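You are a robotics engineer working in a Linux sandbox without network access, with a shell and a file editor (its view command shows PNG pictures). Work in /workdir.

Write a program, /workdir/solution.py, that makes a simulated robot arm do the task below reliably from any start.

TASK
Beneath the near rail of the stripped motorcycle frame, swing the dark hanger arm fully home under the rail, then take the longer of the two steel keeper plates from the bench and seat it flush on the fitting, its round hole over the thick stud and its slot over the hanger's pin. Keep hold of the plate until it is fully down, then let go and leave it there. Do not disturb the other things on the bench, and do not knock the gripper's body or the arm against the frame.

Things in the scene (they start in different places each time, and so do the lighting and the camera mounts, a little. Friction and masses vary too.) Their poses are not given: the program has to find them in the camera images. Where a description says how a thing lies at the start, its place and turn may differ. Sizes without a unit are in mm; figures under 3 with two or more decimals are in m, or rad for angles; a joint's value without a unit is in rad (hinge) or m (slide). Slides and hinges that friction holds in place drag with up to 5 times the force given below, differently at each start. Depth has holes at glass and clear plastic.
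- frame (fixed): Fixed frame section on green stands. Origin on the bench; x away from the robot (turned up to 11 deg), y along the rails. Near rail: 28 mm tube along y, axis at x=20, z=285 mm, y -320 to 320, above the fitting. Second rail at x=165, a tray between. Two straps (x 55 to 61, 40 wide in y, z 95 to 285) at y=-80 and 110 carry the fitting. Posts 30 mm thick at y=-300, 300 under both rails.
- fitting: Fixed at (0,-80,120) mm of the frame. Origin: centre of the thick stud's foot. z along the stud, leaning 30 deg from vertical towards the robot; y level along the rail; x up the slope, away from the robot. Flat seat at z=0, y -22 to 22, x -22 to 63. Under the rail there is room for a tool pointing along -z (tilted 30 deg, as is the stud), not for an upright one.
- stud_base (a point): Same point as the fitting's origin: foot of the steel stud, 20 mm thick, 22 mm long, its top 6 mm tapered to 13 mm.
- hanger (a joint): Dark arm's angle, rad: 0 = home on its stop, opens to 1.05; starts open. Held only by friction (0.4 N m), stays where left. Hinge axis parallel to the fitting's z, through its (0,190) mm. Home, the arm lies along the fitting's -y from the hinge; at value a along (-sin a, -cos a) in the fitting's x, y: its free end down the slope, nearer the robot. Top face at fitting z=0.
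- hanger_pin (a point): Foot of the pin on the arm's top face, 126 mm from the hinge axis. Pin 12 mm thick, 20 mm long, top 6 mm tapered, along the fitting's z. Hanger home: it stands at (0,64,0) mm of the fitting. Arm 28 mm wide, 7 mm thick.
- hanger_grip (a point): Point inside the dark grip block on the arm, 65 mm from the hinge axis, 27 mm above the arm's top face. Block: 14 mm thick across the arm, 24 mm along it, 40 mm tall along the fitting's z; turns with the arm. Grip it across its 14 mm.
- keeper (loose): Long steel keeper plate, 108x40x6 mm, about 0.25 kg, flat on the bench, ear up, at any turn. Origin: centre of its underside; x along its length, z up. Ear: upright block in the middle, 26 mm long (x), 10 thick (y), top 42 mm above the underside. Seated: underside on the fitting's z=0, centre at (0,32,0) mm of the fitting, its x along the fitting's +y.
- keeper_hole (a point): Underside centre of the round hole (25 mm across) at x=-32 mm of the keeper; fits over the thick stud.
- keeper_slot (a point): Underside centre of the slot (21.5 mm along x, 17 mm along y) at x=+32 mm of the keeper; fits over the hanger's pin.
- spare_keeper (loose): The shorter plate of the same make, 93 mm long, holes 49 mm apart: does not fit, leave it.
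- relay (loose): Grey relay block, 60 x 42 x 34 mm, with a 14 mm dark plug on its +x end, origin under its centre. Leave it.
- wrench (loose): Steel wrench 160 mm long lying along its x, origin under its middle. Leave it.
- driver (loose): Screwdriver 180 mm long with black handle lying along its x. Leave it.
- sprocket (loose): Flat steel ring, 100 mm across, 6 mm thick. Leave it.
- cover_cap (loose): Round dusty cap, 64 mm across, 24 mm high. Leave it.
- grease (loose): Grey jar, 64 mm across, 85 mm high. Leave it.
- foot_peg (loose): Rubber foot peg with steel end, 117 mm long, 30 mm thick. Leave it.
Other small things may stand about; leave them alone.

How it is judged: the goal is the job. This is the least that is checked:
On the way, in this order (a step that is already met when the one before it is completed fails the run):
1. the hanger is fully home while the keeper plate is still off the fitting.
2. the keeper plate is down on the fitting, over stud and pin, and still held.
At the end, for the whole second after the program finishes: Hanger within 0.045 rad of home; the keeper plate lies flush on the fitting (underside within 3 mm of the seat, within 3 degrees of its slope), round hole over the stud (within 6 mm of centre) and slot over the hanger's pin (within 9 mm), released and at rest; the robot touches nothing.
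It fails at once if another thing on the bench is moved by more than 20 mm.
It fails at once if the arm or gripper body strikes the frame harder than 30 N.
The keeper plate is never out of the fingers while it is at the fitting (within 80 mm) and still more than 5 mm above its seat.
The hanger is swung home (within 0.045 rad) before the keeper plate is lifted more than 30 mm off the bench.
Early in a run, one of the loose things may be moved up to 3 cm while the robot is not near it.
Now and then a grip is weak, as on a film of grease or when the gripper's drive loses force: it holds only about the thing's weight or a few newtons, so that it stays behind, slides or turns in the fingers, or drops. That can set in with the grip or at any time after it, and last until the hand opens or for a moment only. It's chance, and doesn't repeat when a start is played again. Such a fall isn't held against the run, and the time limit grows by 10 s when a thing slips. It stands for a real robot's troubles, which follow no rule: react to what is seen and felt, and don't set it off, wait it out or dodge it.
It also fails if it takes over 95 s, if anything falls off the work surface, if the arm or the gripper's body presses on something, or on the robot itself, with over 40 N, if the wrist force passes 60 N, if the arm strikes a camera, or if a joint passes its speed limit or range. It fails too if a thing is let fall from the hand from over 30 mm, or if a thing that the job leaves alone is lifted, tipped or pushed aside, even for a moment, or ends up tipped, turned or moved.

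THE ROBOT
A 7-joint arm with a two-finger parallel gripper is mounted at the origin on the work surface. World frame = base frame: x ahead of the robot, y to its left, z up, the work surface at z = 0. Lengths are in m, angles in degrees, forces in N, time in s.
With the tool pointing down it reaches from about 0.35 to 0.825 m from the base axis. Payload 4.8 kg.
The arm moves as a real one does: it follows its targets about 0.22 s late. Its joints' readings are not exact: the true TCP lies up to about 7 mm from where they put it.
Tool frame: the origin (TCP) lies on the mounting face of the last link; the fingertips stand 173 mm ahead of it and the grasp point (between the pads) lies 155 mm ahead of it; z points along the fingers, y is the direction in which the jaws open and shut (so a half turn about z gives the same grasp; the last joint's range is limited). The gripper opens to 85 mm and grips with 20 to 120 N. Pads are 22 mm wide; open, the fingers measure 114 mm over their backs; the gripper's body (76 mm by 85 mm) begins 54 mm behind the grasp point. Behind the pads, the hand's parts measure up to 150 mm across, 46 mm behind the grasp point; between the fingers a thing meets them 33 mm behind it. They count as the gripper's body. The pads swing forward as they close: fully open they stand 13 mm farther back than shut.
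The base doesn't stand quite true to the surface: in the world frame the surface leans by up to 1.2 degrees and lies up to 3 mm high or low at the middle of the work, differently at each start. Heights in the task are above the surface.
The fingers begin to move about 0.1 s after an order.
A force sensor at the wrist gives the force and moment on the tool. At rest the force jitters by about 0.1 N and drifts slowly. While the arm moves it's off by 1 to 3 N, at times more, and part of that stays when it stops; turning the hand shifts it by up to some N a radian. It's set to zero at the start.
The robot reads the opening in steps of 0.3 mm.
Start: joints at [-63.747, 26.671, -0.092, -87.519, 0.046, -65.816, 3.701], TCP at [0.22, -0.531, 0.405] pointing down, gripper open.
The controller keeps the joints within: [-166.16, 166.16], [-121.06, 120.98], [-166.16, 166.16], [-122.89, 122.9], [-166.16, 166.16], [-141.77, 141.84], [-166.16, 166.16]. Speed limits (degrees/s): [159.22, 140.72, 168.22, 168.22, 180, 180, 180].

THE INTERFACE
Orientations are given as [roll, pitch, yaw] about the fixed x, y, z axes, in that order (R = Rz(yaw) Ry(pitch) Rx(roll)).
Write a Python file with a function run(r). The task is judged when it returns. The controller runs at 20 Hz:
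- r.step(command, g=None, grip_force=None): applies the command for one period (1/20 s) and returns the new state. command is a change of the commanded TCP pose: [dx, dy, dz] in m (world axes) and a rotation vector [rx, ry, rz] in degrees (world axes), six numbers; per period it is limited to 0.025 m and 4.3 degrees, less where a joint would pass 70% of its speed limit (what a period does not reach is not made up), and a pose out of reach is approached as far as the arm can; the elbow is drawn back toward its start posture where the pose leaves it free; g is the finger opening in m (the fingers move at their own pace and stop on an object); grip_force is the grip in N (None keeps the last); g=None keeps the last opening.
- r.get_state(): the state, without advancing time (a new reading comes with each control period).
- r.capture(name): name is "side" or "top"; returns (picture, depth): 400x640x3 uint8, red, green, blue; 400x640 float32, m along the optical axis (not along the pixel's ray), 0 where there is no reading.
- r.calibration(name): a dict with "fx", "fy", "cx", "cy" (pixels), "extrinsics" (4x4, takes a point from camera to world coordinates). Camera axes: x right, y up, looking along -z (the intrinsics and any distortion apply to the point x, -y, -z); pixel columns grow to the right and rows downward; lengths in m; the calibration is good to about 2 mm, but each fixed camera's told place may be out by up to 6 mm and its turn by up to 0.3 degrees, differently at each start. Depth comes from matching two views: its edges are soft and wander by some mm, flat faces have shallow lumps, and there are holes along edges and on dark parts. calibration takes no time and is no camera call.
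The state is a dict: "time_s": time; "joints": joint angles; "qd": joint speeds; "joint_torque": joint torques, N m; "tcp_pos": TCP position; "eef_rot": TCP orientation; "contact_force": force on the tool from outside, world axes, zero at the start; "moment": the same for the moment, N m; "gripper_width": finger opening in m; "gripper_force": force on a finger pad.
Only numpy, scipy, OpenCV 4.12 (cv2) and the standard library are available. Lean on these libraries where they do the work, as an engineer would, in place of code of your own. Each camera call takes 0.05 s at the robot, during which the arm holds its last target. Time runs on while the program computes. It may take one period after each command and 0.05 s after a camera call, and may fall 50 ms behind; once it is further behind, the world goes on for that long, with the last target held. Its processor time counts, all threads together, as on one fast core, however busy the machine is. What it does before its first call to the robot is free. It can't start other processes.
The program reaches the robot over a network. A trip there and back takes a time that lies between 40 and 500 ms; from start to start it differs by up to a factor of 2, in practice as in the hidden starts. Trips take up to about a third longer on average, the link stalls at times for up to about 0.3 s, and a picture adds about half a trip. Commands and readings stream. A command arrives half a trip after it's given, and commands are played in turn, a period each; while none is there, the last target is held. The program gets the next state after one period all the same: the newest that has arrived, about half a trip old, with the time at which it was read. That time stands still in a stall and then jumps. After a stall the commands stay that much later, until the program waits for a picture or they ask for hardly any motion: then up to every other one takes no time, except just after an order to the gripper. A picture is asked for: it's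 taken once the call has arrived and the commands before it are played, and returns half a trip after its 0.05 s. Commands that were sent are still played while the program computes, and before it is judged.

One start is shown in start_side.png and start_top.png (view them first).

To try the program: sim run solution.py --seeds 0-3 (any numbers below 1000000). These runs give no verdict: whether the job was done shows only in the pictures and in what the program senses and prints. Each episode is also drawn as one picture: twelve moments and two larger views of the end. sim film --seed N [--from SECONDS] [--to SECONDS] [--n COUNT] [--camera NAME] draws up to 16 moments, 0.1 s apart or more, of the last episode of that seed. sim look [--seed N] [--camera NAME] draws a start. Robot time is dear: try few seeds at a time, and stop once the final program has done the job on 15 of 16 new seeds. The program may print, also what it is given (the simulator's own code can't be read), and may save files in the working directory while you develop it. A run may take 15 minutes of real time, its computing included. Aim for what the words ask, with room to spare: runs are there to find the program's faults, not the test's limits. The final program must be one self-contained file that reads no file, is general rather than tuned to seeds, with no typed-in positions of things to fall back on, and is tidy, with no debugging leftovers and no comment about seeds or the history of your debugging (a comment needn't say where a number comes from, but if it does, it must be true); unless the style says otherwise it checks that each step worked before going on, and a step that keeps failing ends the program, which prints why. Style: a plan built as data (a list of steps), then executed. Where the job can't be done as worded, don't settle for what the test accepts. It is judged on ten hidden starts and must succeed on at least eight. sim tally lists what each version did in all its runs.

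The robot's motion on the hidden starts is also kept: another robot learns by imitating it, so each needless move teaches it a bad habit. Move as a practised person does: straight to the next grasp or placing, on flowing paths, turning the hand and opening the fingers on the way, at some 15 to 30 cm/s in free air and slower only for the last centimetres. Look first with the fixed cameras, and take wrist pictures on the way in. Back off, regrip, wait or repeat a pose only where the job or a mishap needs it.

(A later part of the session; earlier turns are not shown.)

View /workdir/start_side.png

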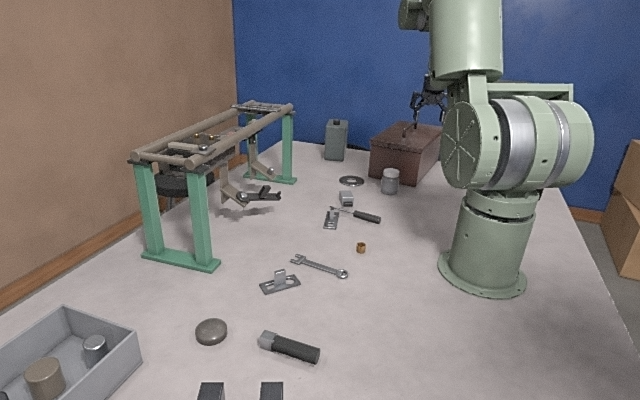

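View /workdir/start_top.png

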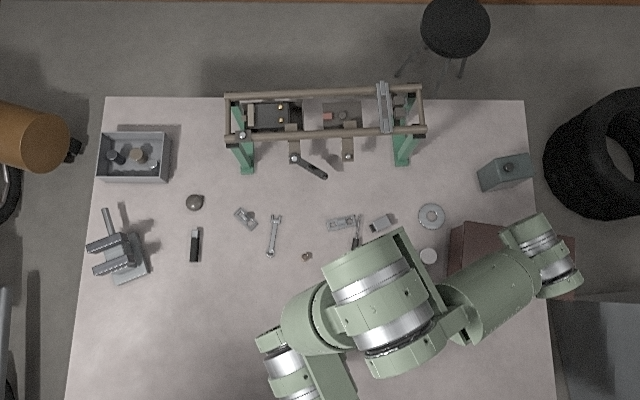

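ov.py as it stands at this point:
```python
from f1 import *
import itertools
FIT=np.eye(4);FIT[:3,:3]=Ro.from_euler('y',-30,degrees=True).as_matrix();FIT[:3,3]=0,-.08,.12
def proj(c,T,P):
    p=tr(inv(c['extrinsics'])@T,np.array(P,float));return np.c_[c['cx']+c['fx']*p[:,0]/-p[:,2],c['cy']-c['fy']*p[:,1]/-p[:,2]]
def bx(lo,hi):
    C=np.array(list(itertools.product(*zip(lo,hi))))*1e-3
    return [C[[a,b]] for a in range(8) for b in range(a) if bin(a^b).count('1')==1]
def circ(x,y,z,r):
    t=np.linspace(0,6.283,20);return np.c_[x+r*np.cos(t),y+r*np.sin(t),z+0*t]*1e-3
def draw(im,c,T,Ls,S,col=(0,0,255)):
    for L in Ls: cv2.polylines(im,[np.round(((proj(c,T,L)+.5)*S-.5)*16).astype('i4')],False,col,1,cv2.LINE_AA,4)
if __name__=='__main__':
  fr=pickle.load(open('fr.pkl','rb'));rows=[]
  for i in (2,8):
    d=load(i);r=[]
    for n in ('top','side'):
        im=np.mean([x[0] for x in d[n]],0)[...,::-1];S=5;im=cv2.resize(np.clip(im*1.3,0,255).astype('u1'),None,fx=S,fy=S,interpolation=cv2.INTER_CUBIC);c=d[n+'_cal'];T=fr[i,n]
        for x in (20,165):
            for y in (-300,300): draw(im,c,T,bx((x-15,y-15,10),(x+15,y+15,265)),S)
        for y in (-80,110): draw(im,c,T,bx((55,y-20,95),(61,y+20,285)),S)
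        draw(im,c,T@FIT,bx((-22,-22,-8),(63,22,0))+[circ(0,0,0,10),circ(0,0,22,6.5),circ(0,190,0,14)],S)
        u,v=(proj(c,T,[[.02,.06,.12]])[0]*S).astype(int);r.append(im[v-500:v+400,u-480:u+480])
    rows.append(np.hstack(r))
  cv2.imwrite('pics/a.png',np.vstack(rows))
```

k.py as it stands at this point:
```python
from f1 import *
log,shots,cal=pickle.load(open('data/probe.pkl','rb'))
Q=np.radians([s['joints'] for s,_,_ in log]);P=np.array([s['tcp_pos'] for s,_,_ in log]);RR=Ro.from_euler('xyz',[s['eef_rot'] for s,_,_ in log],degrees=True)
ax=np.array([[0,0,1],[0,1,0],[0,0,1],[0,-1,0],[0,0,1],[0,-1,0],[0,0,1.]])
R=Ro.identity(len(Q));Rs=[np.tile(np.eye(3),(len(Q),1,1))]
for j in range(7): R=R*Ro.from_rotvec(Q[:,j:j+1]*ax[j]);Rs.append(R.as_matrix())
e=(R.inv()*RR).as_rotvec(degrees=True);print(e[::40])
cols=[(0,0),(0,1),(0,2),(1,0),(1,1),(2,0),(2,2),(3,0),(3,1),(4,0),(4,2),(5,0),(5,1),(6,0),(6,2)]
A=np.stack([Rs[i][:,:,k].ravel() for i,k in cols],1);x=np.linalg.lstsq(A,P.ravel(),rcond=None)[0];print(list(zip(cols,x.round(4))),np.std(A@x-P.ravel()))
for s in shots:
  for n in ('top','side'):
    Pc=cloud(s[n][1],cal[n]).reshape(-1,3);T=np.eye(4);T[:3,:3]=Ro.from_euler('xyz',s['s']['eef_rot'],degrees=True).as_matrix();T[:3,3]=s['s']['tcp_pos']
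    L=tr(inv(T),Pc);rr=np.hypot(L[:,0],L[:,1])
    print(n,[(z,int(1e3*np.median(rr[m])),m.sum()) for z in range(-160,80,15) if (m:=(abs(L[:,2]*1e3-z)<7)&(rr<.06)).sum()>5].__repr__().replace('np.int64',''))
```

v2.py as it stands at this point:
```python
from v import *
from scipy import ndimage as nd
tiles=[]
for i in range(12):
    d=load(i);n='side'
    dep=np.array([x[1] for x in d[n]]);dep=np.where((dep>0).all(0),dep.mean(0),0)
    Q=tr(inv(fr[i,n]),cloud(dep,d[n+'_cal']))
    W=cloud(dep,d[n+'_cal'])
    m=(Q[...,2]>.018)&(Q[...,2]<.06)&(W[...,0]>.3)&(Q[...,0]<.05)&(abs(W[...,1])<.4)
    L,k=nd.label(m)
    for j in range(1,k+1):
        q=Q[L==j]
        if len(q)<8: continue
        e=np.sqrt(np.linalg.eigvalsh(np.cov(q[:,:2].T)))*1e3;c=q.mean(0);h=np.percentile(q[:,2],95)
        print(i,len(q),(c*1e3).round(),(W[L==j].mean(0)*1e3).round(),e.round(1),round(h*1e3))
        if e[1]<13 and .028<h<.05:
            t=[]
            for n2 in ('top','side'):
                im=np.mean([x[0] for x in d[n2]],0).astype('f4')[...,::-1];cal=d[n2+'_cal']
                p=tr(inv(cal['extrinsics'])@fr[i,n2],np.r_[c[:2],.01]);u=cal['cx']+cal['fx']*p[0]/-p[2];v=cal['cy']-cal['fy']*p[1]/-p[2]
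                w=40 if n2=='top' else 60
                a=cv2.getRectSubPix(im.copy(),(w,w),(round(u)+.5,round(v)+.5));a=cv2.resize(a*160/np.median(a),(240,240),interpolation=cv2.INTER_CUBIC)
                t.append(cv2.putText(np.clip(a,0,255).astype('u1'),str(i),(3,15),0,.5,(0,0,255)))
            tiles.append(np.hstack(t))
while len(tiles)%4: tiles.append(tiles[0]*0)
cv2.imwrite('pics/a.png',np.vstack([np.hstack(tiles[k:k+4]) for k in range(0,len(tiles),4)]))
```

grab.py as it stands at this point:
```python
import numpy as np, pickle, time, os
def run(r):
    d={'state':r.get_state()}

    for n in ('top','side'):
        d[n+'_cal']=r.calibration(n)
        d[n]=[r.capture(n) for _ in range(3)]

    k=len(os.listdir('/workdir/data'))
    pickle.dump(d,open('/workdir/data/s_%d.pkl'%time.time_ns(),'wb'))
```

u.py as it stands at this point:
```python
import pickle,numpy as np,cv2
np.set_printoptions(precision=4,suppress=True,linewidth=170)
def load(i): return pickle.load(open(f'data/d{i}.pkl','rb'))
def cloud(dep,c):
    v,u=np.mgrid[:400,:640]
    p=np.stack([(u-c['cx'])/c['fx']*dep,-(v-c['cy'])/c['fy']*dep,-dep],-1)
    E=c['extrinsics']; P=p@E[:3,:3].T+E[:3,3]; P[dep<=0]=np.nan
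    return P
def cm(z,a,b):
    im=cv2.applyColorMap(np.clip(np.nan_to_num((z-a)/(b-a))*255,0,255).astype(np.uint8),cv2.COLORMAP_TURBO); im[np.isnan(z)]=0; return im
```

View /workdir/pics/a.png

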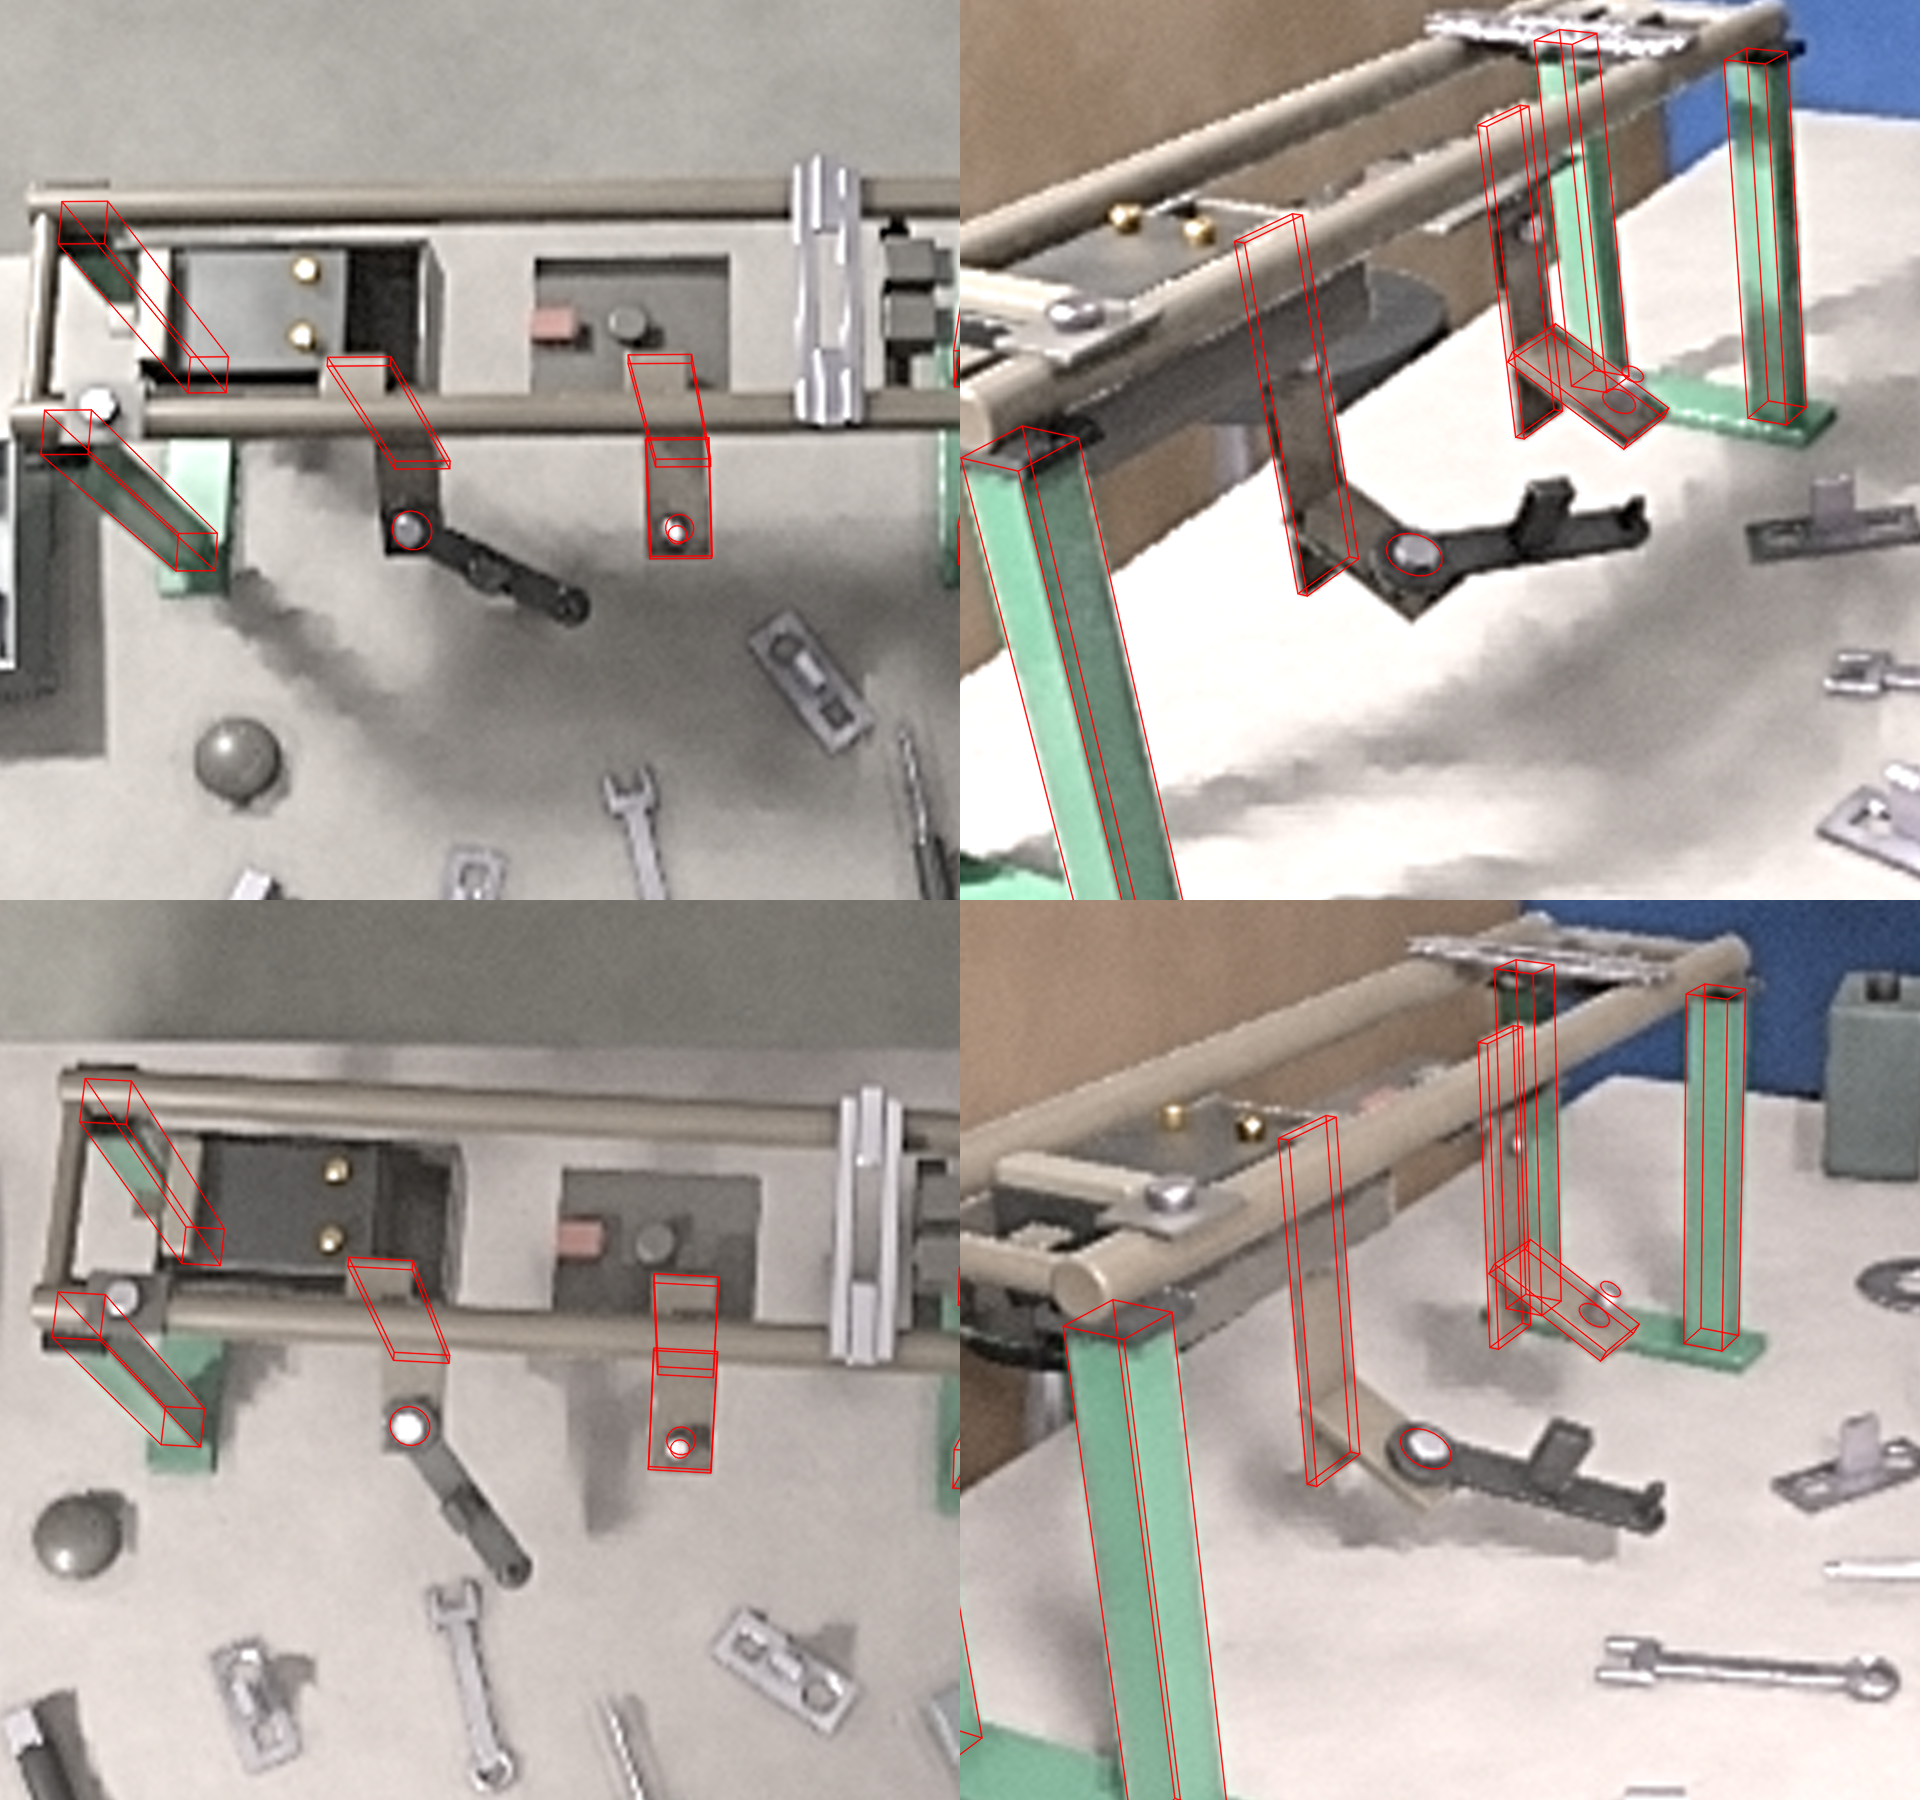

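```bash
cd /workdir; cat > v2.py <<'E'
from ov import *
log,shots,cal=pickle.load(open('data/probe.pkl','rb'))
r=[]
for k,n in ((2,'side'),(3,'side'),(3,'top'),(0,'side')):
    s=shots[k];c=cal[n]
    T=np.eye(4);T[:3,:3]=Ro.from_euler('xyz',s['s']['eef_rot'],degrees=True).as_matrix();T[:3,3]=s['s']['tcp_pos']
    v=inv(T)[:3]@c['extrinsics'][:,3];e=np.array([-v[1],v[0],0])/np.hypot(*v[:2])
    Z,X=np.meshgrid(np.arange(-150,200,.33),np.arange(-80,80,.33),indexing='ij')
    P=(X[...,None]*e+Z[...,None]*[0,0,1])*1e-3;uv=proj(c,T,P.reshape(-1,3)).reshape(*X.shape,2).astype('f4')
    im=cv2.remap(np.clip(s[n][0][...,::-1]*1.4,0,255).astype('u1'),uv[...,0],uv[...,1],cv2.INTER_CUBIC)
    for z in range(-150,200,25): y=int((z+150)/.33);cv2.line(im,(0,y),(60,y),(0,0,255));cv2.putText(im,str(z),(0,y-2),0,.5,(0,0,255))
    for x in (-40,-30,0,30,40): cv2.line(im,(int((x+80)/.33),0),(int((x+80)/.33),1100),(0,0,255))
    r.append(im);print(np.degrees(np.arctan2(-v[2],np.hypot(*v[:2]))))
cv2.imwrite('pics/a.png',np.hstack(r))
E
python3 v2.py
```

View /workdir/pics/a.png

```text
17.87086786708998
23.962967226918913
69.46671364229393
15.20637345308883
```

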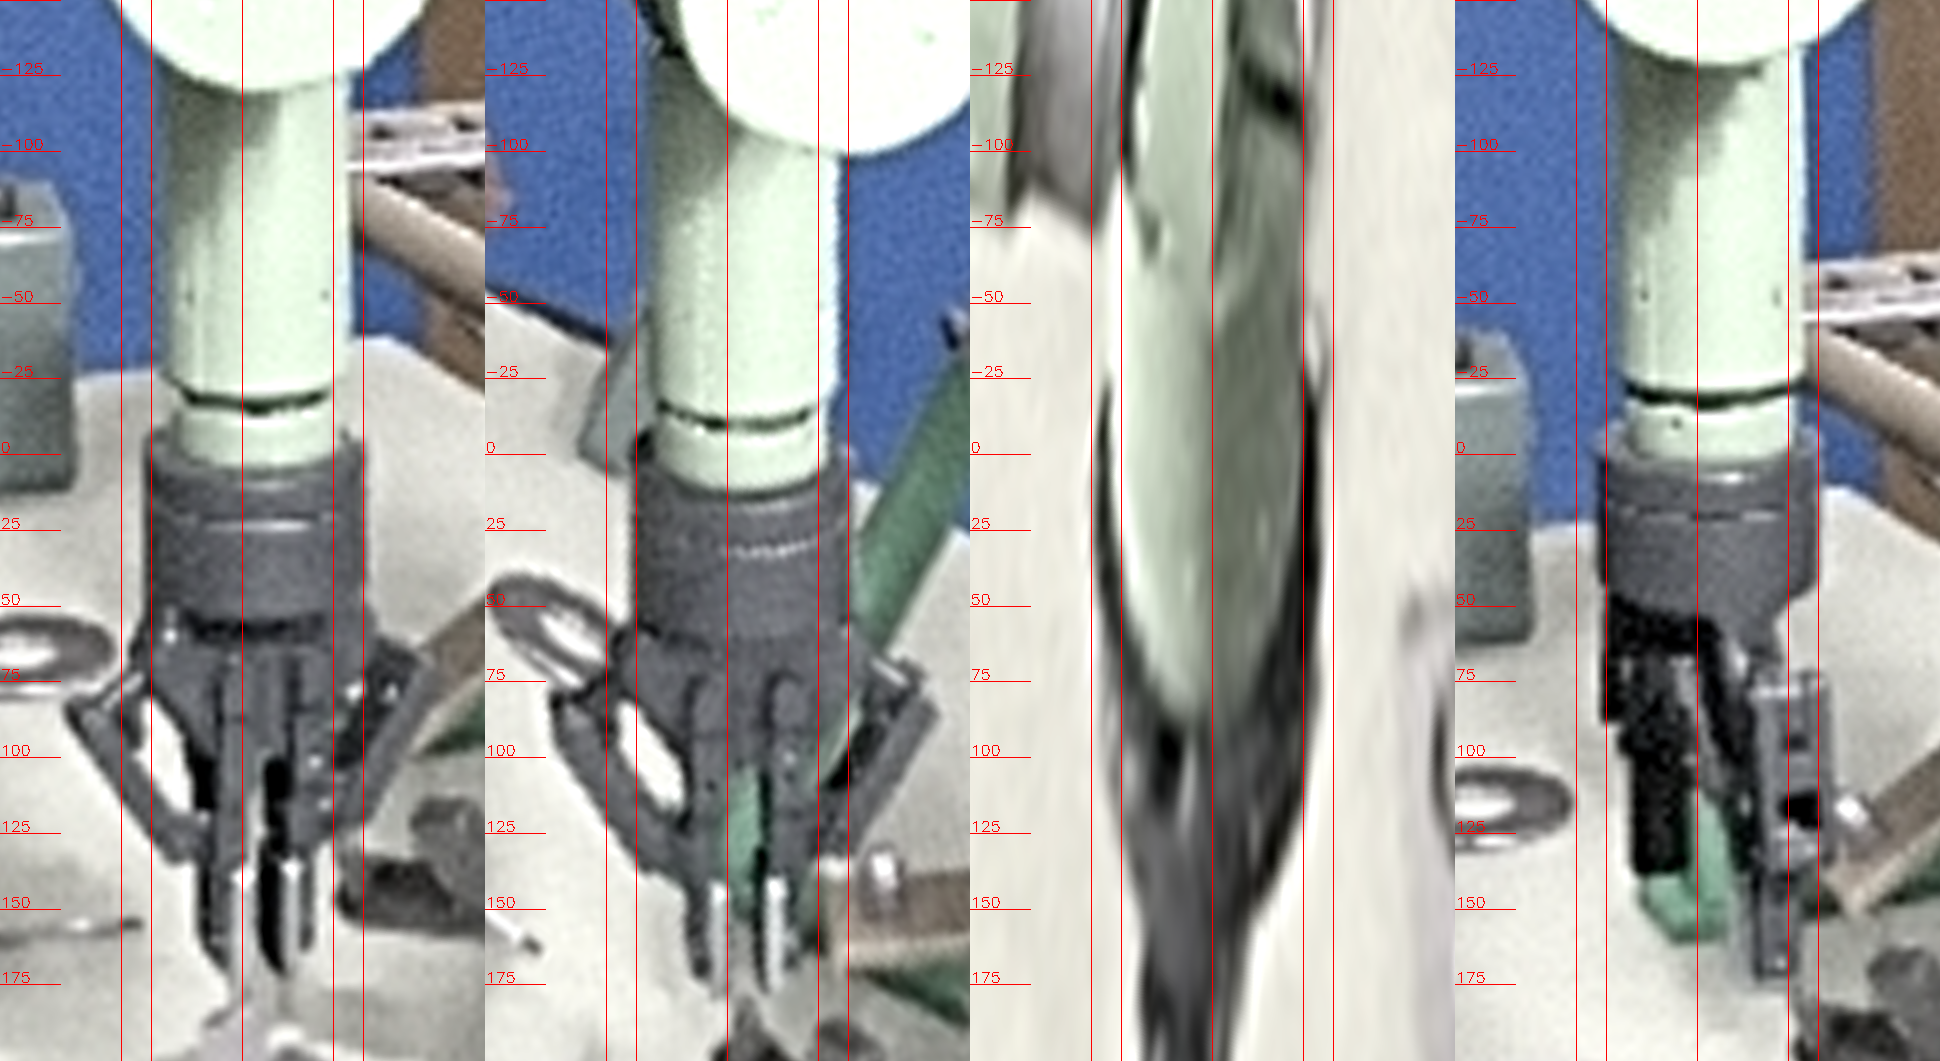

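```bash
cd /workdir; cat > grab.py <<'E'
import numpy as np, pickle, time, os
def run(r):
    d={'state':r.get_state()}
    for n in ('top','side'):
        d[n+'_cal']=r.calibration(n)
        d[n]=[r.capture(n) for _ in range(2)]
    f='/workdir/data/s_%d.pkl'%time.time_ns()
    pickle.dump(d,open(f,'wb')); print('FILE',f,r.get_state()['time_s'])
E
sim run grab.py --seeds 12-39 > g.log; awk '/^seed/{s=$2;sub(":","",s)} /FILE/{print "mv",$2,"data/d" s ".pkl"; printf "%s ",$3 > "/dev/stderr"}' g.log | sh; ls data; sim look --seed 6 --camera top
```

```text
d0.pkl
d1.pkl
d10.pkl
d11.pkl
d12.pkl
d13.pkl
d14.pkl
d15.pkl
d16.pkl
d17.pkl
d18.pkl
d19.pkl
d2.pkl
d20.pkl
d21.pkl
d22.pkl
d23.pkl
d24.pkl
d25.pkl
d26.pkl
d27.pkl
d28.pkl
d29.pkl
d3.pkl
d30.pkl
d31.pkl
d32.pkl
d33.pkl
d34.pkl
d35.pkl
d36.pkl
d37.pkl
d38.pkl
d39.pkl
d4.pkl
d5.pkl
d6.pkl
d7.pkl
d8.pkl
d9.pkl
probe.pkl
picture: /workdir/pics/look_1.png
0.5333 0.5583 0.4917 0.6833 0.5667 0.5583 0.525 0.7333 0.4583 0.6 0.575 0.45 0.45 0.675 0.6167 0.5833 0.6667 0.5333 0.5417 0.6417 0.6 0.4667 0.5333 0.6417 0.5833 0.475 0.6667 0.5083
```

```bash
cd /workdir; cat > p1.py <<'E'
"""Swing the hanger home, then seat the long keeper plate over the stud and the hanger's pin.

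Both cameras are registered on the frame, and all poses are 4x4 matrices in the frame's
coordinates (metres, radians) unless their name says otherwise.  The link between those
coordinates and the arm's own readings is measured by finding the hand in the pictures.
"""
import itertools
from dataclasses import dataclass

import cv2
import numpy as np
from numpy.linalg import inv, norm
from scipy import ndimage
from scipy.optimize import least_squares
from scipy.spatial.transform import Rotation, Slerp

cv2.setNumThreads(1)
MM = 1e-3
DEG = np.pi / 180
X, Y, Z = np.eye(3)


class StepFailed(Exception):
    """A step did not have its effect; `resume` names the step to take up again."""

    def __init__(self, why, resume=None):
        super().__init__(why)
        self.resume = resume


# ---------------------------------------------------------------- geometry

def pose(position=(0, 0, 0), turn=(0, 0, 0)):
    T = np.eye(4)
    T[:3, :3] = cv2.Rodrigues(np.array(turn, float))[0]
    T[:3, 3] = position
    return T


def flat_pose(x, y, yaw):
    return pose((x, y, 0), yaw * Z)


def shifted(T, offset):
    return pose(offset) @ T


def apply(T, points):
    return points @ T[:3, :3].T + T[:3, 3]


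def angle_between(A, B):
    return Rotation.from_matrix(A[:3, :3].T @ B[:3, :3]).magnitude()


def wrap(angle):
    return (angle + np.pi) % (2 * np.pi) - np.pi


def box(low, high):
    """An axis-aligned box, given in mm."""
    return np.array([low, high]) * MM


def box_distance(points, b):
    q = np.maximum(b[0] - points, points - b[1])
    return norm(np.maximum(q, 0), axis=-1) + np.minimum(q.max(-1), 0)


def circle(centre, radius, count=16):
    t = np.arange(count) * 2 * np.pi / count
    return centre + radius * np.c_[np.cos(t), np.sin(t), 0 * t]


FITTING = pose((0, -80 * MM, 120 * MM), -30 * DEG * Y)
SEATED = FITTING @ pose(32 * MM * Y, 90 * DEG * Z)
RAIL_X, RAIL_Z, RAIL_RADIUS, RAIL_END = (20 * MM, 165 * MM), 285 * MM, 14 * MM, 320 * MM
POSTS = [box((x - 15, y - 15, 10), (x + 15, y + 15, 265)) for x in (20, 165) for y in (-300, 300)]
STRAPS = [box((55, y - 20, 95), (61, y + 20, 285)) for y in (-80, 110)]
SEAT = box((-22, -22, -8), (63, 22, 0))                  # in the fitting

# The hanger's own coordinates: origin on the hinge, the arm along -y.
HANGER_ARM = box((-14, -132, -7), (14, 0, 0))
HANGER_BLOCK = box((-7, -77, 0), (7, -53, 40))
GRIP_RADIUS = 65 * MM

LONG, SHORT = 108 * MM, 93 * MM
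PLATE_WIDTH, PLATE_THICK = 40 * MM, 6 * MM
EAR = box((-13, -5, 6), (13, 5, 42))

# The hand, in the tool frame: (radius, from z, to z).
WRIST_TUBE = (31 * MM, -105 * MM, -32 * MM)
GRIPPER_BODY = (37 * MM, 6 * MM, 42 * MM)
FLANGE_RADIUS = 26 * MM
TOOL_TO_GRASP = pose(155 * MM * Z)


def hanger_pose(angle):
    return FITTING @ pose(190 * MM * Y, -angle * Z)


def frame_distance(points):
    """Signed distance to the rails, posts, straps and seat."""
    x, y, z = points.T
    rails = [np.maximum(np.hypot(x - rx, z - RAIL_Z) - RAIL_RADIUS, abs(y) - RAIL_END) for rx in RAIL_X]
    boxes = [box_distance(points, b) for b in POSTS + STRAPS]
    return np.min(rails + boxes + [box_distance(apply(inv(FITTING), points), SEAT)], axis=0)


def hanger_distance(points, angle):
    local = apply(inv(hanger_pose(angle)), points)
    return np.minimum(box_distance(local, HANGER_ARM), box_distance(local, HANGER_BLOCK))


def plate_openings(length):
    """Outlines of the round hole and of the slot, on the plate's top face."""
    half = length / 2 - 22 * MM
    hole = circle(np.array([-half, 0, PLATE_THICK]), 12.5 * MM)
    corners = np.array([[-1, -1, 0], [1, -1, 0], [1, 1, 0], [-1, 1, 0]])
    return hole, corners * [10.75 * MM, 8.5 * MM, 0] + [half, 0, PLATE_THICK]


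def plate_slab(length):
    return np.array([[-length / 2, -PLATE_WIDTH / 2, 0], [length / 2, PLATE_WIDTH / 2, PLATE_THICK]])


# ---------------------------------------------------------------- pictures and edge fitting

class Camera:
    """A fixed camera; `place` takes camera to world coordinates until it is registered on the frame."""

    def __init__(self, calibration):
        self.focal = np.array([calibration["fx"], -calibration["fy"]])
        self.centre = np.array([calibration["cx"], calibration["cy"]])
        self.place = np.array(calibration["extrinsics"], float)

    def eye(self, T=np.eye(4)):
        """The camera's position in the coordinates of a thing at pose T."""
        return apply(inv(T), self.place[:3, 3])

    def project(self, points):
        p = (points - self.place[:3, 3]) @ self.place[:3, :3]
        return self.centre - self.focal * p[..., :2] / p[..., 2:], -p[..., 2]


class Picture:
    """The mean of one or more captures of a still scene."""

    def __init__(self, camera, captures):
        self.camera = camera
        self.rgb = sum(c[0].astype(np.float32) for c in captures) / len(captures)
        readings = sum((c[1] > 0).astype(np.float32) for c in captures)
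        self.depth = sum(c[1] for c in captures) / np.maximum(readings, 1)
        self.nearest = cv2.erode(np.where(self.depth > 0, self.depth, np.float32(9)), np.ones((3, 3)))
        self.tone = cv2.GaussianBlur(np.log(self.rgb + 12), (0, 0), 0.6)

    def cloud(self, stride=1):
        """Points of the depth image, as an image; NaN where there is no reading."""
        depth = self.depth[::stride, ::stride]
        depth = np.where(depth > 0, depth, np.nan)
        u = (np.arange(0, self.depth.shape[1], stride) - self.camera.centre[0]) / self.camera.focal[0]
        v = (np.arange(0, self.depth.shape[0], stride) - self.camera.centre[1]) / self.camera.focal[1]
        return apply(self.camera.place, np.dstack([u * depth, v[:, None] * depth, -depth]))

    def points(self, stride=1):
        points = self.cloud(stride).reshape(-1, 3)
        return points[np.isfinite(points[:, 0])]

    @staticmethod
    def sample(image, pixels, mode=cv2.INTER_LINEAR):
        return cv2.remap(image, pixels.astype(np.float32), None, mode, borderMode=cv2.BORDER_REPLICATE)

    def sees(self, points, slack=0.025):
        """Whether the points are in view, with nothing in front of them."""
        pixels, depth = self.camera.project(points)
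        inside = ((pixels > 2) & (pixels < np.array(self.depth.shape[::-1]) - 3)).all(1)
        return inside & (self.sample(self.nearest, pixels[None], cv2.INTER_NEAREST)[0] > depth - slack)

    def edge_normals(self, edges):
        a, b = self.camera.project(edges[:, 0])[0], self.camera.project(edges[:, 1])[0]
        along = (b - a) / (norm(b - a, axis=1, keepdims=True) + 1e-9)
        return a, along[:, ::-1] * [1, -1]

    def contrast(self, pixels, normals):
        """Change of tone across one pixel, along the normals."""
        step = self.sample(self.tone, pixels + normals / 2) - self.sample(self.tone, pixels - normals / 2)
        return np.sqrt(np.einsum("ijk,ijk->ij", step, step) / 3)

    def match_edges(self, edges, reach):
        """For each model edge point: the nearest strong edge across it, its normal, and a weight."""
        pixels, normals = self.edge_normals(edges)
        offsets = np.arange(-reach - 0.25, reach + 0.3, 0.25)
        strength = self.contrast(pixels[:, None] + offsets[:, None] * normals[:, None], normals[:, None])
        before, middle, after = strength[:, :-2], strength[:, 1:-1], strength[:, 2:]
        peaks = middle * (middle >= before) * (middle > after) * np.exp(-0.5 * (offsets[1:-1] / reach) ** 2)
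        best = np.arange(len(edges)), peaks.argmax(1)
        bend = np.minimum(before[best] - 2 * middle[best] + after[best], -1e-6)
        offset = offsets[1:-1][best[1]] + 0.25 * np.clip((before[best] - after[best]) / (2 * bend), -0.5, 0.5)
        return pixels + offset[:, None] * normals, normals, np.clip((peaks[best] - 0.02) / 0.06, 0, 1)


def line_edges(a, b, spacing):
    """Edge points along a line; each is a pair: the point, and one a little further along."""
    count = max(1, round(norm(b - a) / spacing))
    points = a + np.outer((np.arange(count) + 0.5) / count, b - a)
    return np.stack([points, points + (b - a) / norm(b - a) * MM], 1)


def outline_edges(corners, spacing):
    return np.vstack([line_edges(a, b, spacing) for a, b in zip(corners, np.roll(corners, -1, 0))])


def box_edges(b, eye, spacing, axes=(0, 1, 2)):
    """The edges of a box along the given axes that can be seen from `eye`."""
    facing = np.array([eye < b[0], eye > b[1]])
    edges = []
    for axis, (i, j) in itertools.product(axes, itertools.product((0, 1), repeat=2)):
        u, v = (axis + 1) % 3, (axis + 2) % 3
        if facing[i, u] or facing[j, v]:
            ends = b.copy()
            ends[:, u], ends[:, v] = b[i, u], b[j, v]
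            edges.append(line_edges(*ends, spacing))
    return np.vstack(edges)


def tube_edges(a, b, radius, eye, spacing):
    side = np.cross(b - a, eye - a)
    side *= radius / norm(side)
    return np.vstack([line_edges(a + s, b + s, spacing) for s in (side, -side)])


def fit_edges(views, place, spread, reaches=(2.5, 1.5, 1.0), extra=None):
    """Fit parameters, expected within `spread` of zero, so that model edges lie on picture edges.

    views: (picture, edges) pairs; place(parameters) is the model's pose; extra(parameters) gives
    further residuals.  Returns the parameters and, per view, the share of the edges that were found.
    """
    spread = np.asarray(spread, float)
    x = np.zeros(len(spread))
    views = [(p, e[p.sees(apply(place(x), e[:, 0]))]) for p, e in views]
    used = [i for i, (_, e) in enumerate(views) if len(e) >= 6]
    found = np.zeros(len(views))

    def gaps(i, T):
        target, normals, _ = matches[i]
        picture, edges = views[i]
        return np.sum((picture.camera.project(apply(T, edges[:, 0]))[0] - target) * normals, 1)

    def residuals(x):
        T = place(x * spread)
        parts = [gaps(i, T) * np.sqrt(matches[i][2]) / 0.5 for i in used]
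        return np.concatenate(parts + [x] + ([extra(x * spread)] if extra else []))

    for reach in reaches:
        matches = {i: views[i][0].match_edges(apply(place(x * spread), views[i][1]), reach) for i in used}
        x = least_squares(residuals, x, loss="cauchy", max_nfev=6, ftol=1e-3).x
    for i in used:
        found[i] = np.mean(matches[i][2] * (abs(gaps(i, place(x * spread))) < 0.6))
    return x * spread, found


# ---------------------------------------------------------------- finding the frame, hanger and hand

def find_bench(points):
    """The work surface, as a pose in the world."""
    points = points[(abs(points[:, 0] - 0.45) < 0.3) & (abs(points[:, 1]) < 0.5) & (abs(points[:, 2]) < 0.035)]
    design = np.c_[points[:, :2], np.ones(len(points))]
    inliers = np.ones(len(points), bool)
    for band in (0.015, 0.008, 0.006, 0.006):
        plane = np.linalg.lstsq(design[inliers], points[inliers, 2], rcond=None)[0]
        inliers = abs(design @ plane - points[:, 2]) < band
    return pose(plane[2] * Z, (plane[1], -plane[0], 0))


def find_rails(points):
    """A first (x, y, yaw) of the frame, from the two lines of points at the rails' height."""
    points = points[(abs(points[:, 2] - RAIL_Z - 0.008) < 0.014) & (points[:, 0] > 0.35) & (abs(points[:, 1]) < 0.6)]
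    if len(points) < 100:
        raise StepFailed("the frame's rails are not in the picture")
    cell = 5 * MM
    gap = round((RAIL_X[1] - RAIL_X[0]) / cell)
    options = []
    for yaw in np.arange(-16, 17) * DEG:
        local = apply(flat_pose(0, 0, -yaw), points)
        counts = ndimage.uniform_filter1d(np.histogram(local[:, 0], 240, (0, 240 * cell))[0].astype(float), 4)
        both = np.sqrt(np.abs(counts[:-gap] * counts[gap:]))
        x = both.argmax() * cell
        along = local[abs(local[:, 0] - x) < 0.02, 1]
        options.append((both.max(), x - RAIL_X[0], np.mean(np.percentile(along, [1, 99])) if len(along) else 0, yaw))
    _, x, y, yaw = max(options)
    return np.r_[apply(flat_pose(0, 0, yaw), np.array([x, y, 0]))[:2], yaw]


def frame_edges(eye):
    edges = [box_edges(b, eye, 12 * MM, axes=(2,)) for b in POSTS + STRAPS]
    edges += [tube_edges(np.array([x, -RAIL_END, RAIL_Z]), np.array([x, RAIL_END, RAIL_Z]), RAIL_RADIUS, eye, 20 * MM)
              for x in RAIL_X]
    return np.vstack(edges + [apply(FITTING, box_edges(SEAT, apply(inv(FITTING), eye), 4 * MM))])


def register(pictures):
    """Move each camera into the frame's coordinates; returns the frame's mean pose in the world."""
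    guess, frames = None, []
    for picture in pictures:
        camera = picture.camera
        points = picture.points(2)
        bench = find_bench(points)
        points = apply(inv(bench), points)
        guess = find_rails(points) if guess is None else guess
        points = points[(abs(points[:, 2] - 0.175) < 0.145) & (norm(points[:, :2] - guess[:2], axis=1) < 0.42)]
        for band in (0.02, 0.006):
            near = points[abs(frame_distance(apply(inv(flat_pose(*guess)), points))) < band]
            guess = least_squares(lambda x: frame_distance(apply(inv(flat_pose(*x)), near)), guess,
                                  loss="soft_l1", f_scale=2 * MM, max_nfev=8, ftol=1e-3).x
        told = camera.place
        camera.place = inv(bench @ flat_pose(*guess)) @ told
        spread = [1.5 * MM, 1.5 * MM, 0.4 * MM, 0.03 * DEG, 0.03 * DEG, 0.2 * DEG]
        x, found = fit_edges([(picture, frame_edges(camera.eye()))], lambda x: pose(x[:3], x[3:]), spread, (1.5, 1.0))
        if found[0] < 0.25:
            raise StepFailed("the frame's outline does not match the picture")
        camera.place = inv(pose(x[:3], x[3:])) @ camera.place
        frames.append(told @ inv(camera.place))
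    mean = pose(np.mean([T[:3, 3] for T in frames], 0))
    mean[:3, :3] = Rotation.from_matrix([T[:3, :3] for T in frames]).mean().as_matrix()
    return mean


def find_hanger(pictures):
    """The hanger's angle: coarsely from depth, then from the outline of its arm and block."""
    points = np.vstack([p.points(2) for p in pictures])
    local = apply(inv(hanger_pose(0)), points)
    points = points[(abs(np.hypot(local[:, 0], local[:, 1]) - 0.09) < 0.05) & (abs(local[:, 2] + 0.004) < 0.012)]
    angles = np.arange(-0.03, 1.12, 0.02)
    support = [np.exp(-(hanger_distance(points, a) / 0.004).clip(0) ** 2).sum() for a in angles]
    if max(support) < 6:
        raise StepFailed("the hanger is not in the pictures")
    coarse = angles[np.argmax(support)]
    views = []
    for picture in pictures:
        eye = picture.camera.eye(hanger_pose(coarse))
        arm = box_edges(HANGER_ARM, eye, 4 * MM, axes=(1,))
        views.append((picture, np.vstack([arm[arm[:, 0, 1] < -0.03], box_edges(HANGER_BLOCK, eye, 4 * MM)])))
    return coarse + fit_edges(views, lambda x: hanger_pose(coarse + x[0]), [0.08])[0][0]


def find_hand(views):
    """How far the hand stands from where it is believed to be; views are (picture, believed tool pose)."""
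    reference = views[-1][1]
    outlines, surface, radii = [], [], []
    for picture, tool in views:
        eye = picture.camera.eye(tool)
        edges = [tube_edges(z0 * Z, z1 * Z, radius, eye, 4 * MM) for radius, z0, z1 in (WRIST_TUBE, GRIPPER_BODY)]
        if np.hypot(*eye[:2]) > abs(eye[2]):
            rim = outline_edges(circle(0 * Z, FLANGE_RADIUS, 48), 4 * MM)
            edges.append(rim[rim[:, 0, :2] @ eye[:2] > 0.5 * FLANGE_RADIUS * norm(eye[:2])])
            local = apply(inv(tool), picture.points(2))
            for radius, z0, z1 in (WRIST_TUBE, GRIPPER_BODY):
                near = local[(local[:, 2] > z0 + 0.008) & (local[:, 2] < z1 - 0.008)
                             & (abs(np.hypot(local[:, 0], local[:, 1]) - radius) < 0.02)
                             & (abs(local[:, :2] @ [eye[1], -eye[0]]) < 0.65 * radius * norm(eye[:2]))]
                surface.append(near)
                radii.append(np.full(len(near), radius))
        outlines.append((picture, apply(inv(reference) @ tool, np.vstack(edges))))
    if sum(map(len, surface)) < 20:
        raise StepFailed("the hand is not in the pictures")
    surface, radii = np.vstack(surface), np.concatenate(radii)

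    def depth_gaps(offset):
        return (norm((surface - offset @ reference[:3, :3])[:, :2], axis=1) - radii) / (6 * MM)

    coarse = least_squares(lambda x: np.r_[depth_gaps(x * MM), x / 8], np.zeros(3), loss="soft_l1", ftol=1e-3).x * MM
    fine, found = fit_edges(outlines, lambda x: shifted(reference, coarse + x), [6 * MM] * 3, (4.0, 2.0, 1.0),
                            extra=lambda x: depth_gaps(coarse + x))
    return coarse + fine, found.max()


# ---------------------------------------------------------------- finding the plates

def find_ears(pictures):
    """Places where something as small and as tall as a plate's ear stands on the bench."""
    ears = []
    for picture in pictures:
        cloud = picture.cloud()
        x, y, z = np.moveaxis(cloud, 2, 0)
        raised = (z > 0.016) & (z < 0.07) & (x > -0.45) & (x < 0.1) & (abs(y) < 0.62)
        labels, _ = ndimage.label(raised)
        for index, window in enumerate(ndimage.find_objects(labels), 1):
            blob = cloud[window][labels[window] == index]
            if 5 <= len(blob) <= 250 and 0.024 < np.percentile(blob[:, 2], 95) < 0.05:
                centre = np.median(blob[blob[:, 2] >= np.median(blob[:, 2]), :2], 0)
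                small = np.median(norm(blob[:, :2] - centre, axis=1)) < 0.016
                if small and all(norm(centre - ear) > 0.025 for ear in ears):
                    ears.append(centre)
    return ears


def plate_edges(length, eye, spacing=4 * MM):
    """The plate's outline and openings on its top face, less what its ear hides from `eye`."""
    low, high = plate_slab(length)
    top = np.array([[low[0], low[1], high[2]], [high[0], low[1], high[2]], high, [low[0], high[1], high[2]]])
    edges = np.vstack([outline_edges(o, spacing) for o in (top, *plate_openings(length))])
    sight = (eye - edges[:, 0]) / norm(eye - edges[:, 0], axis=1, keepdims=True)
    rays = edges[:, :1] + np.arange(4, 80, 4)[:, None] * MM * sight[:, None]
    return edges[box_distance(rays, EAR).min(1) > MM]


def scan_outline(pictures, ear):
    """The (x, y, yaw) near an ear at which a plate's outline shows best, and how well."""
    grid = np.mgrid[-4:5, -4:5].reshape(2, -1).T * 3 * MM
    options = []
    for length in (LONG, SHORT):
        edges = plate_edges(length, Z, 7 * MM)
        edges = edges[(abs(edges[:, 0, 0]) > length / 2 - MM) | (abs(edges[:, 0, 1]) > PLATE_WIDTH / 2 - MM)]
        yaws = np.arange(0, 180, 6) * DEG
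        edges = np.vstack([apply(flat_pose(*ear, yaw), edges) for yaw in yaws])
        total, weight = 0, 0
        for picture in pictures:
            pixels, normals = picture.edge_normals(edges)
            moves = picture.camera.project(np.c_[ear + grid, 0 * grid[:, 0]])[0]
            moves -= moves.mean(0)
            contrast = picture.contrast(pixels[:, None] + moves, normals[:, None])
            seen = picture.sees(edges[:, 0], 0.06)[:, None]
            total += (seen * contrast / (contrast + 0.08)).reshape(len(yaws), -1, len(grid)).sum(1)
            weight += seen.reshape(len(yaws), -1, 1).sum(1)
        score = total / (weight + 5)
        i, j = np.unravel_index(score.argmax(), score.shape)
        options.append((score[i, j], *(ear + grid[j]), yaws[i]))
    best = max(options)
    return np.array(best[1:]), best[0]


class PlatePatch:
    """The pixels around a plate on the bench, compared with drawings of it in which each face has one colour."""

    FINE = 4
    BENCH, TOP, WALL, SIDES, EAR_FACES, FACES = 0, 1, 2, 3, 5, 8

    def __init__(self, picture, guess):
        self.camera = picture.camera
        T = flat_pose(*guess)
        around = plate_slab(LONG + 0.016) + [[0, -0.008, 0], [0, 0.008, 0]]
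        corners = [apply(T, np.array(list(itertools.product(*b.T)))) for b in (around, EAR * [1.3, 1.8, 1.1])]
        outlines = [self.camera.project(c)[0] for c in corners]
        self.origin = np.floor(np.vstack(outlines).min(0)) - 2
        self.size = (np.ceil(np.vstack(outlines).max(0)) + 3 - self.origin).astype(int)
        mask = np.zeros(self.size[::-1], np.uint8)
        for outline in outlines:
            cv2.fillConvexPoly(mask, cv2.convexHull(np.round(outline - self.origin).astype(np.int32)), 1)
        pixels = np.dstack(np.meshgrid(*map(np.arange, self.size))) + self.origin
        distance = self.camera.project(corners[0])[1].min()
        self.mask = (mask > 0) & (picture.sample(picture.nearest, pixels, cv2.INTER_NEAREST) > distance - 0.06)
        self.visible = self.mask.sum() / mask.sum()
        red, green, blue = picture.sample(picture.tone, pixels)[self.mask].T
        self.values = np.c_[(red + 2 * green + blue) / 4, blue - (red + green) / 2]
        self.slope = (pixels[self.mask] - self.origin) / self.size - 0.5
        v, u = np.indices(self.size[::-1] * self.FINE) // self.FINE
        self.bins = (v * self.size[0] + u) * self.FACES
        self.noise = None

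    def draw(self, length, T):
        """The share of each face in each pixel."""
        labels = np.zeros(self.bins.shape, np.uint8)
        eye = self.camera.eye(T)

        def outline(points):
            pixels = self.camera.project(apply(T, points))[0]
            return ((pixels - self.origin + 0.5) * self.FINE - 0.5).astype(np.float32)

        def fill(polygon, label):
            cv2.fillConvexPoly(labels, np.round(polygon * 16).astype(np.int32), label, cv2.LINE_8, 4)

        def face(b, axis):
            corners = np.array(list(itertools.product(*b.T)))
            return outline(corners[corners[:, axis] == b[int(eye[axis] > 0), axis]][[0, 1, 3, 2]])

        for axis, label in enumerate((self.SIDES, self.SIDES + 1, self.TOP)):
            fill(face(plate_slab(length), axis), label)
        for opening in plate_openings(length):
            upper = outline(opening)
            fill(upper, self.WALL)
            area, through = cv2.intersectConvexConvex(upper, outline(opening - PLATE_THICK * Z))
            if area > 0:
                fill(through, self.BENCH)
        for axis in range(3):
            fill(face(EAR, axis), self.EAR_FACES + axis)
        shares = np.bincount((self.bins + labels).ravel(), minlength=self.size.prod() * self.FACES)
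        shares = shares.reshape(*self.size[::-1], self.FACES).astype(np.float32) / self.FINE ** 2
        return cv2.GaussianBlur(shares, (5, 5), 0.7)[self.mask]

    def residuals(self, length, x):
        design = np.c_[self.draw(length, flat_pose(*x)), self.slope]
        mean = self.values.mean(0)
        colours = np.linalg.solve(design.T @ design + 0.02 * np.eye(design.shape[1]), design.T @ (self.values - mean))
        gaps = self.values - mean - design @ colours
        if self.noise is None:
            self.noise = 1.5 * np.median(abs(gaps), 0) + 0.002
        return (gaps / self.noise).ravel()
E
cat > t1.py <<'E'
import time,sys,pickle
from p1 import *
np.set_printoptions(precision=2,suppress=True,linewidth=190)
def scene(i):
    d=pickle.load(open(f'data/d{i}.pkl','rb'))
    pics=[Picture(Camera(d[n+'_cal']),d[n][:2]) for n in ('top','side')]
    return pics,register(pics)
def fit(patches,L,x0):
    sc=np.array([MM,MM,1.5*DEG])
    f=lambda x:np.concatenate([p.residuals(L,x0+x*sc) for p in patches])
    def jac(x):
        f0=f(x);return np.stack([f(x+e)-f0 for e in np.eye(3)],1)
    s=least_squares(f,np.zeros(3),jac,loss='cauchy',f_scale=1.5,max_nfev=5,x_scale=4,ftol=2e-3)
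    return s.cost,x0+s.x*sc
if __name__=='__main__':
  for i in range(40):
    t=time.process_time();pics,W=scene(i);t1=time.process_time();a=[find_hanger(p) for p in (pics,pics[:1],pics[1:])];t2=time.process_time()
    ears=find_ears(pics);print(i,W[:3,3]*1e3,np.array(a)*10,round(t1-t,2),round((t2-t1)/2,2))
    for e in ears:
        t=time.process_time();g,s=scan_outline(pics,e);t1=time.process_time()
        pa=[PlatePatch(p,g) for p in pics];pa=[p for p in pa if p.visible>.3]
        if not pa: continue
        R=[fit(pa,L,g+[0,0,f]) for L in (LONG,SHORT) for f in (0,np.pi)];c=np.array([r[0] for r in R]);k=c.argmin();t2=time.process_time()
        sep=[fit([p],(LONG,SHORT)[k//2],R[k][1])[1] for p in pa]
        print('    ',(R[k][1]*[1e3,1e3,1/DEG]).round(),round(s,2),'LLSS'[k],(c-c.min()).round(),round(c.min()),[round(float(p.visible),2) for p in pa],(sep[0]-sep[-1])*[1e3,1e3,1/DEG],round(t1-t,2),round(t2-t1,2))
E
OMP_NUM_THREADS=1 OPENBLAS_NUM_THREADS=1 python3 t1.py
```

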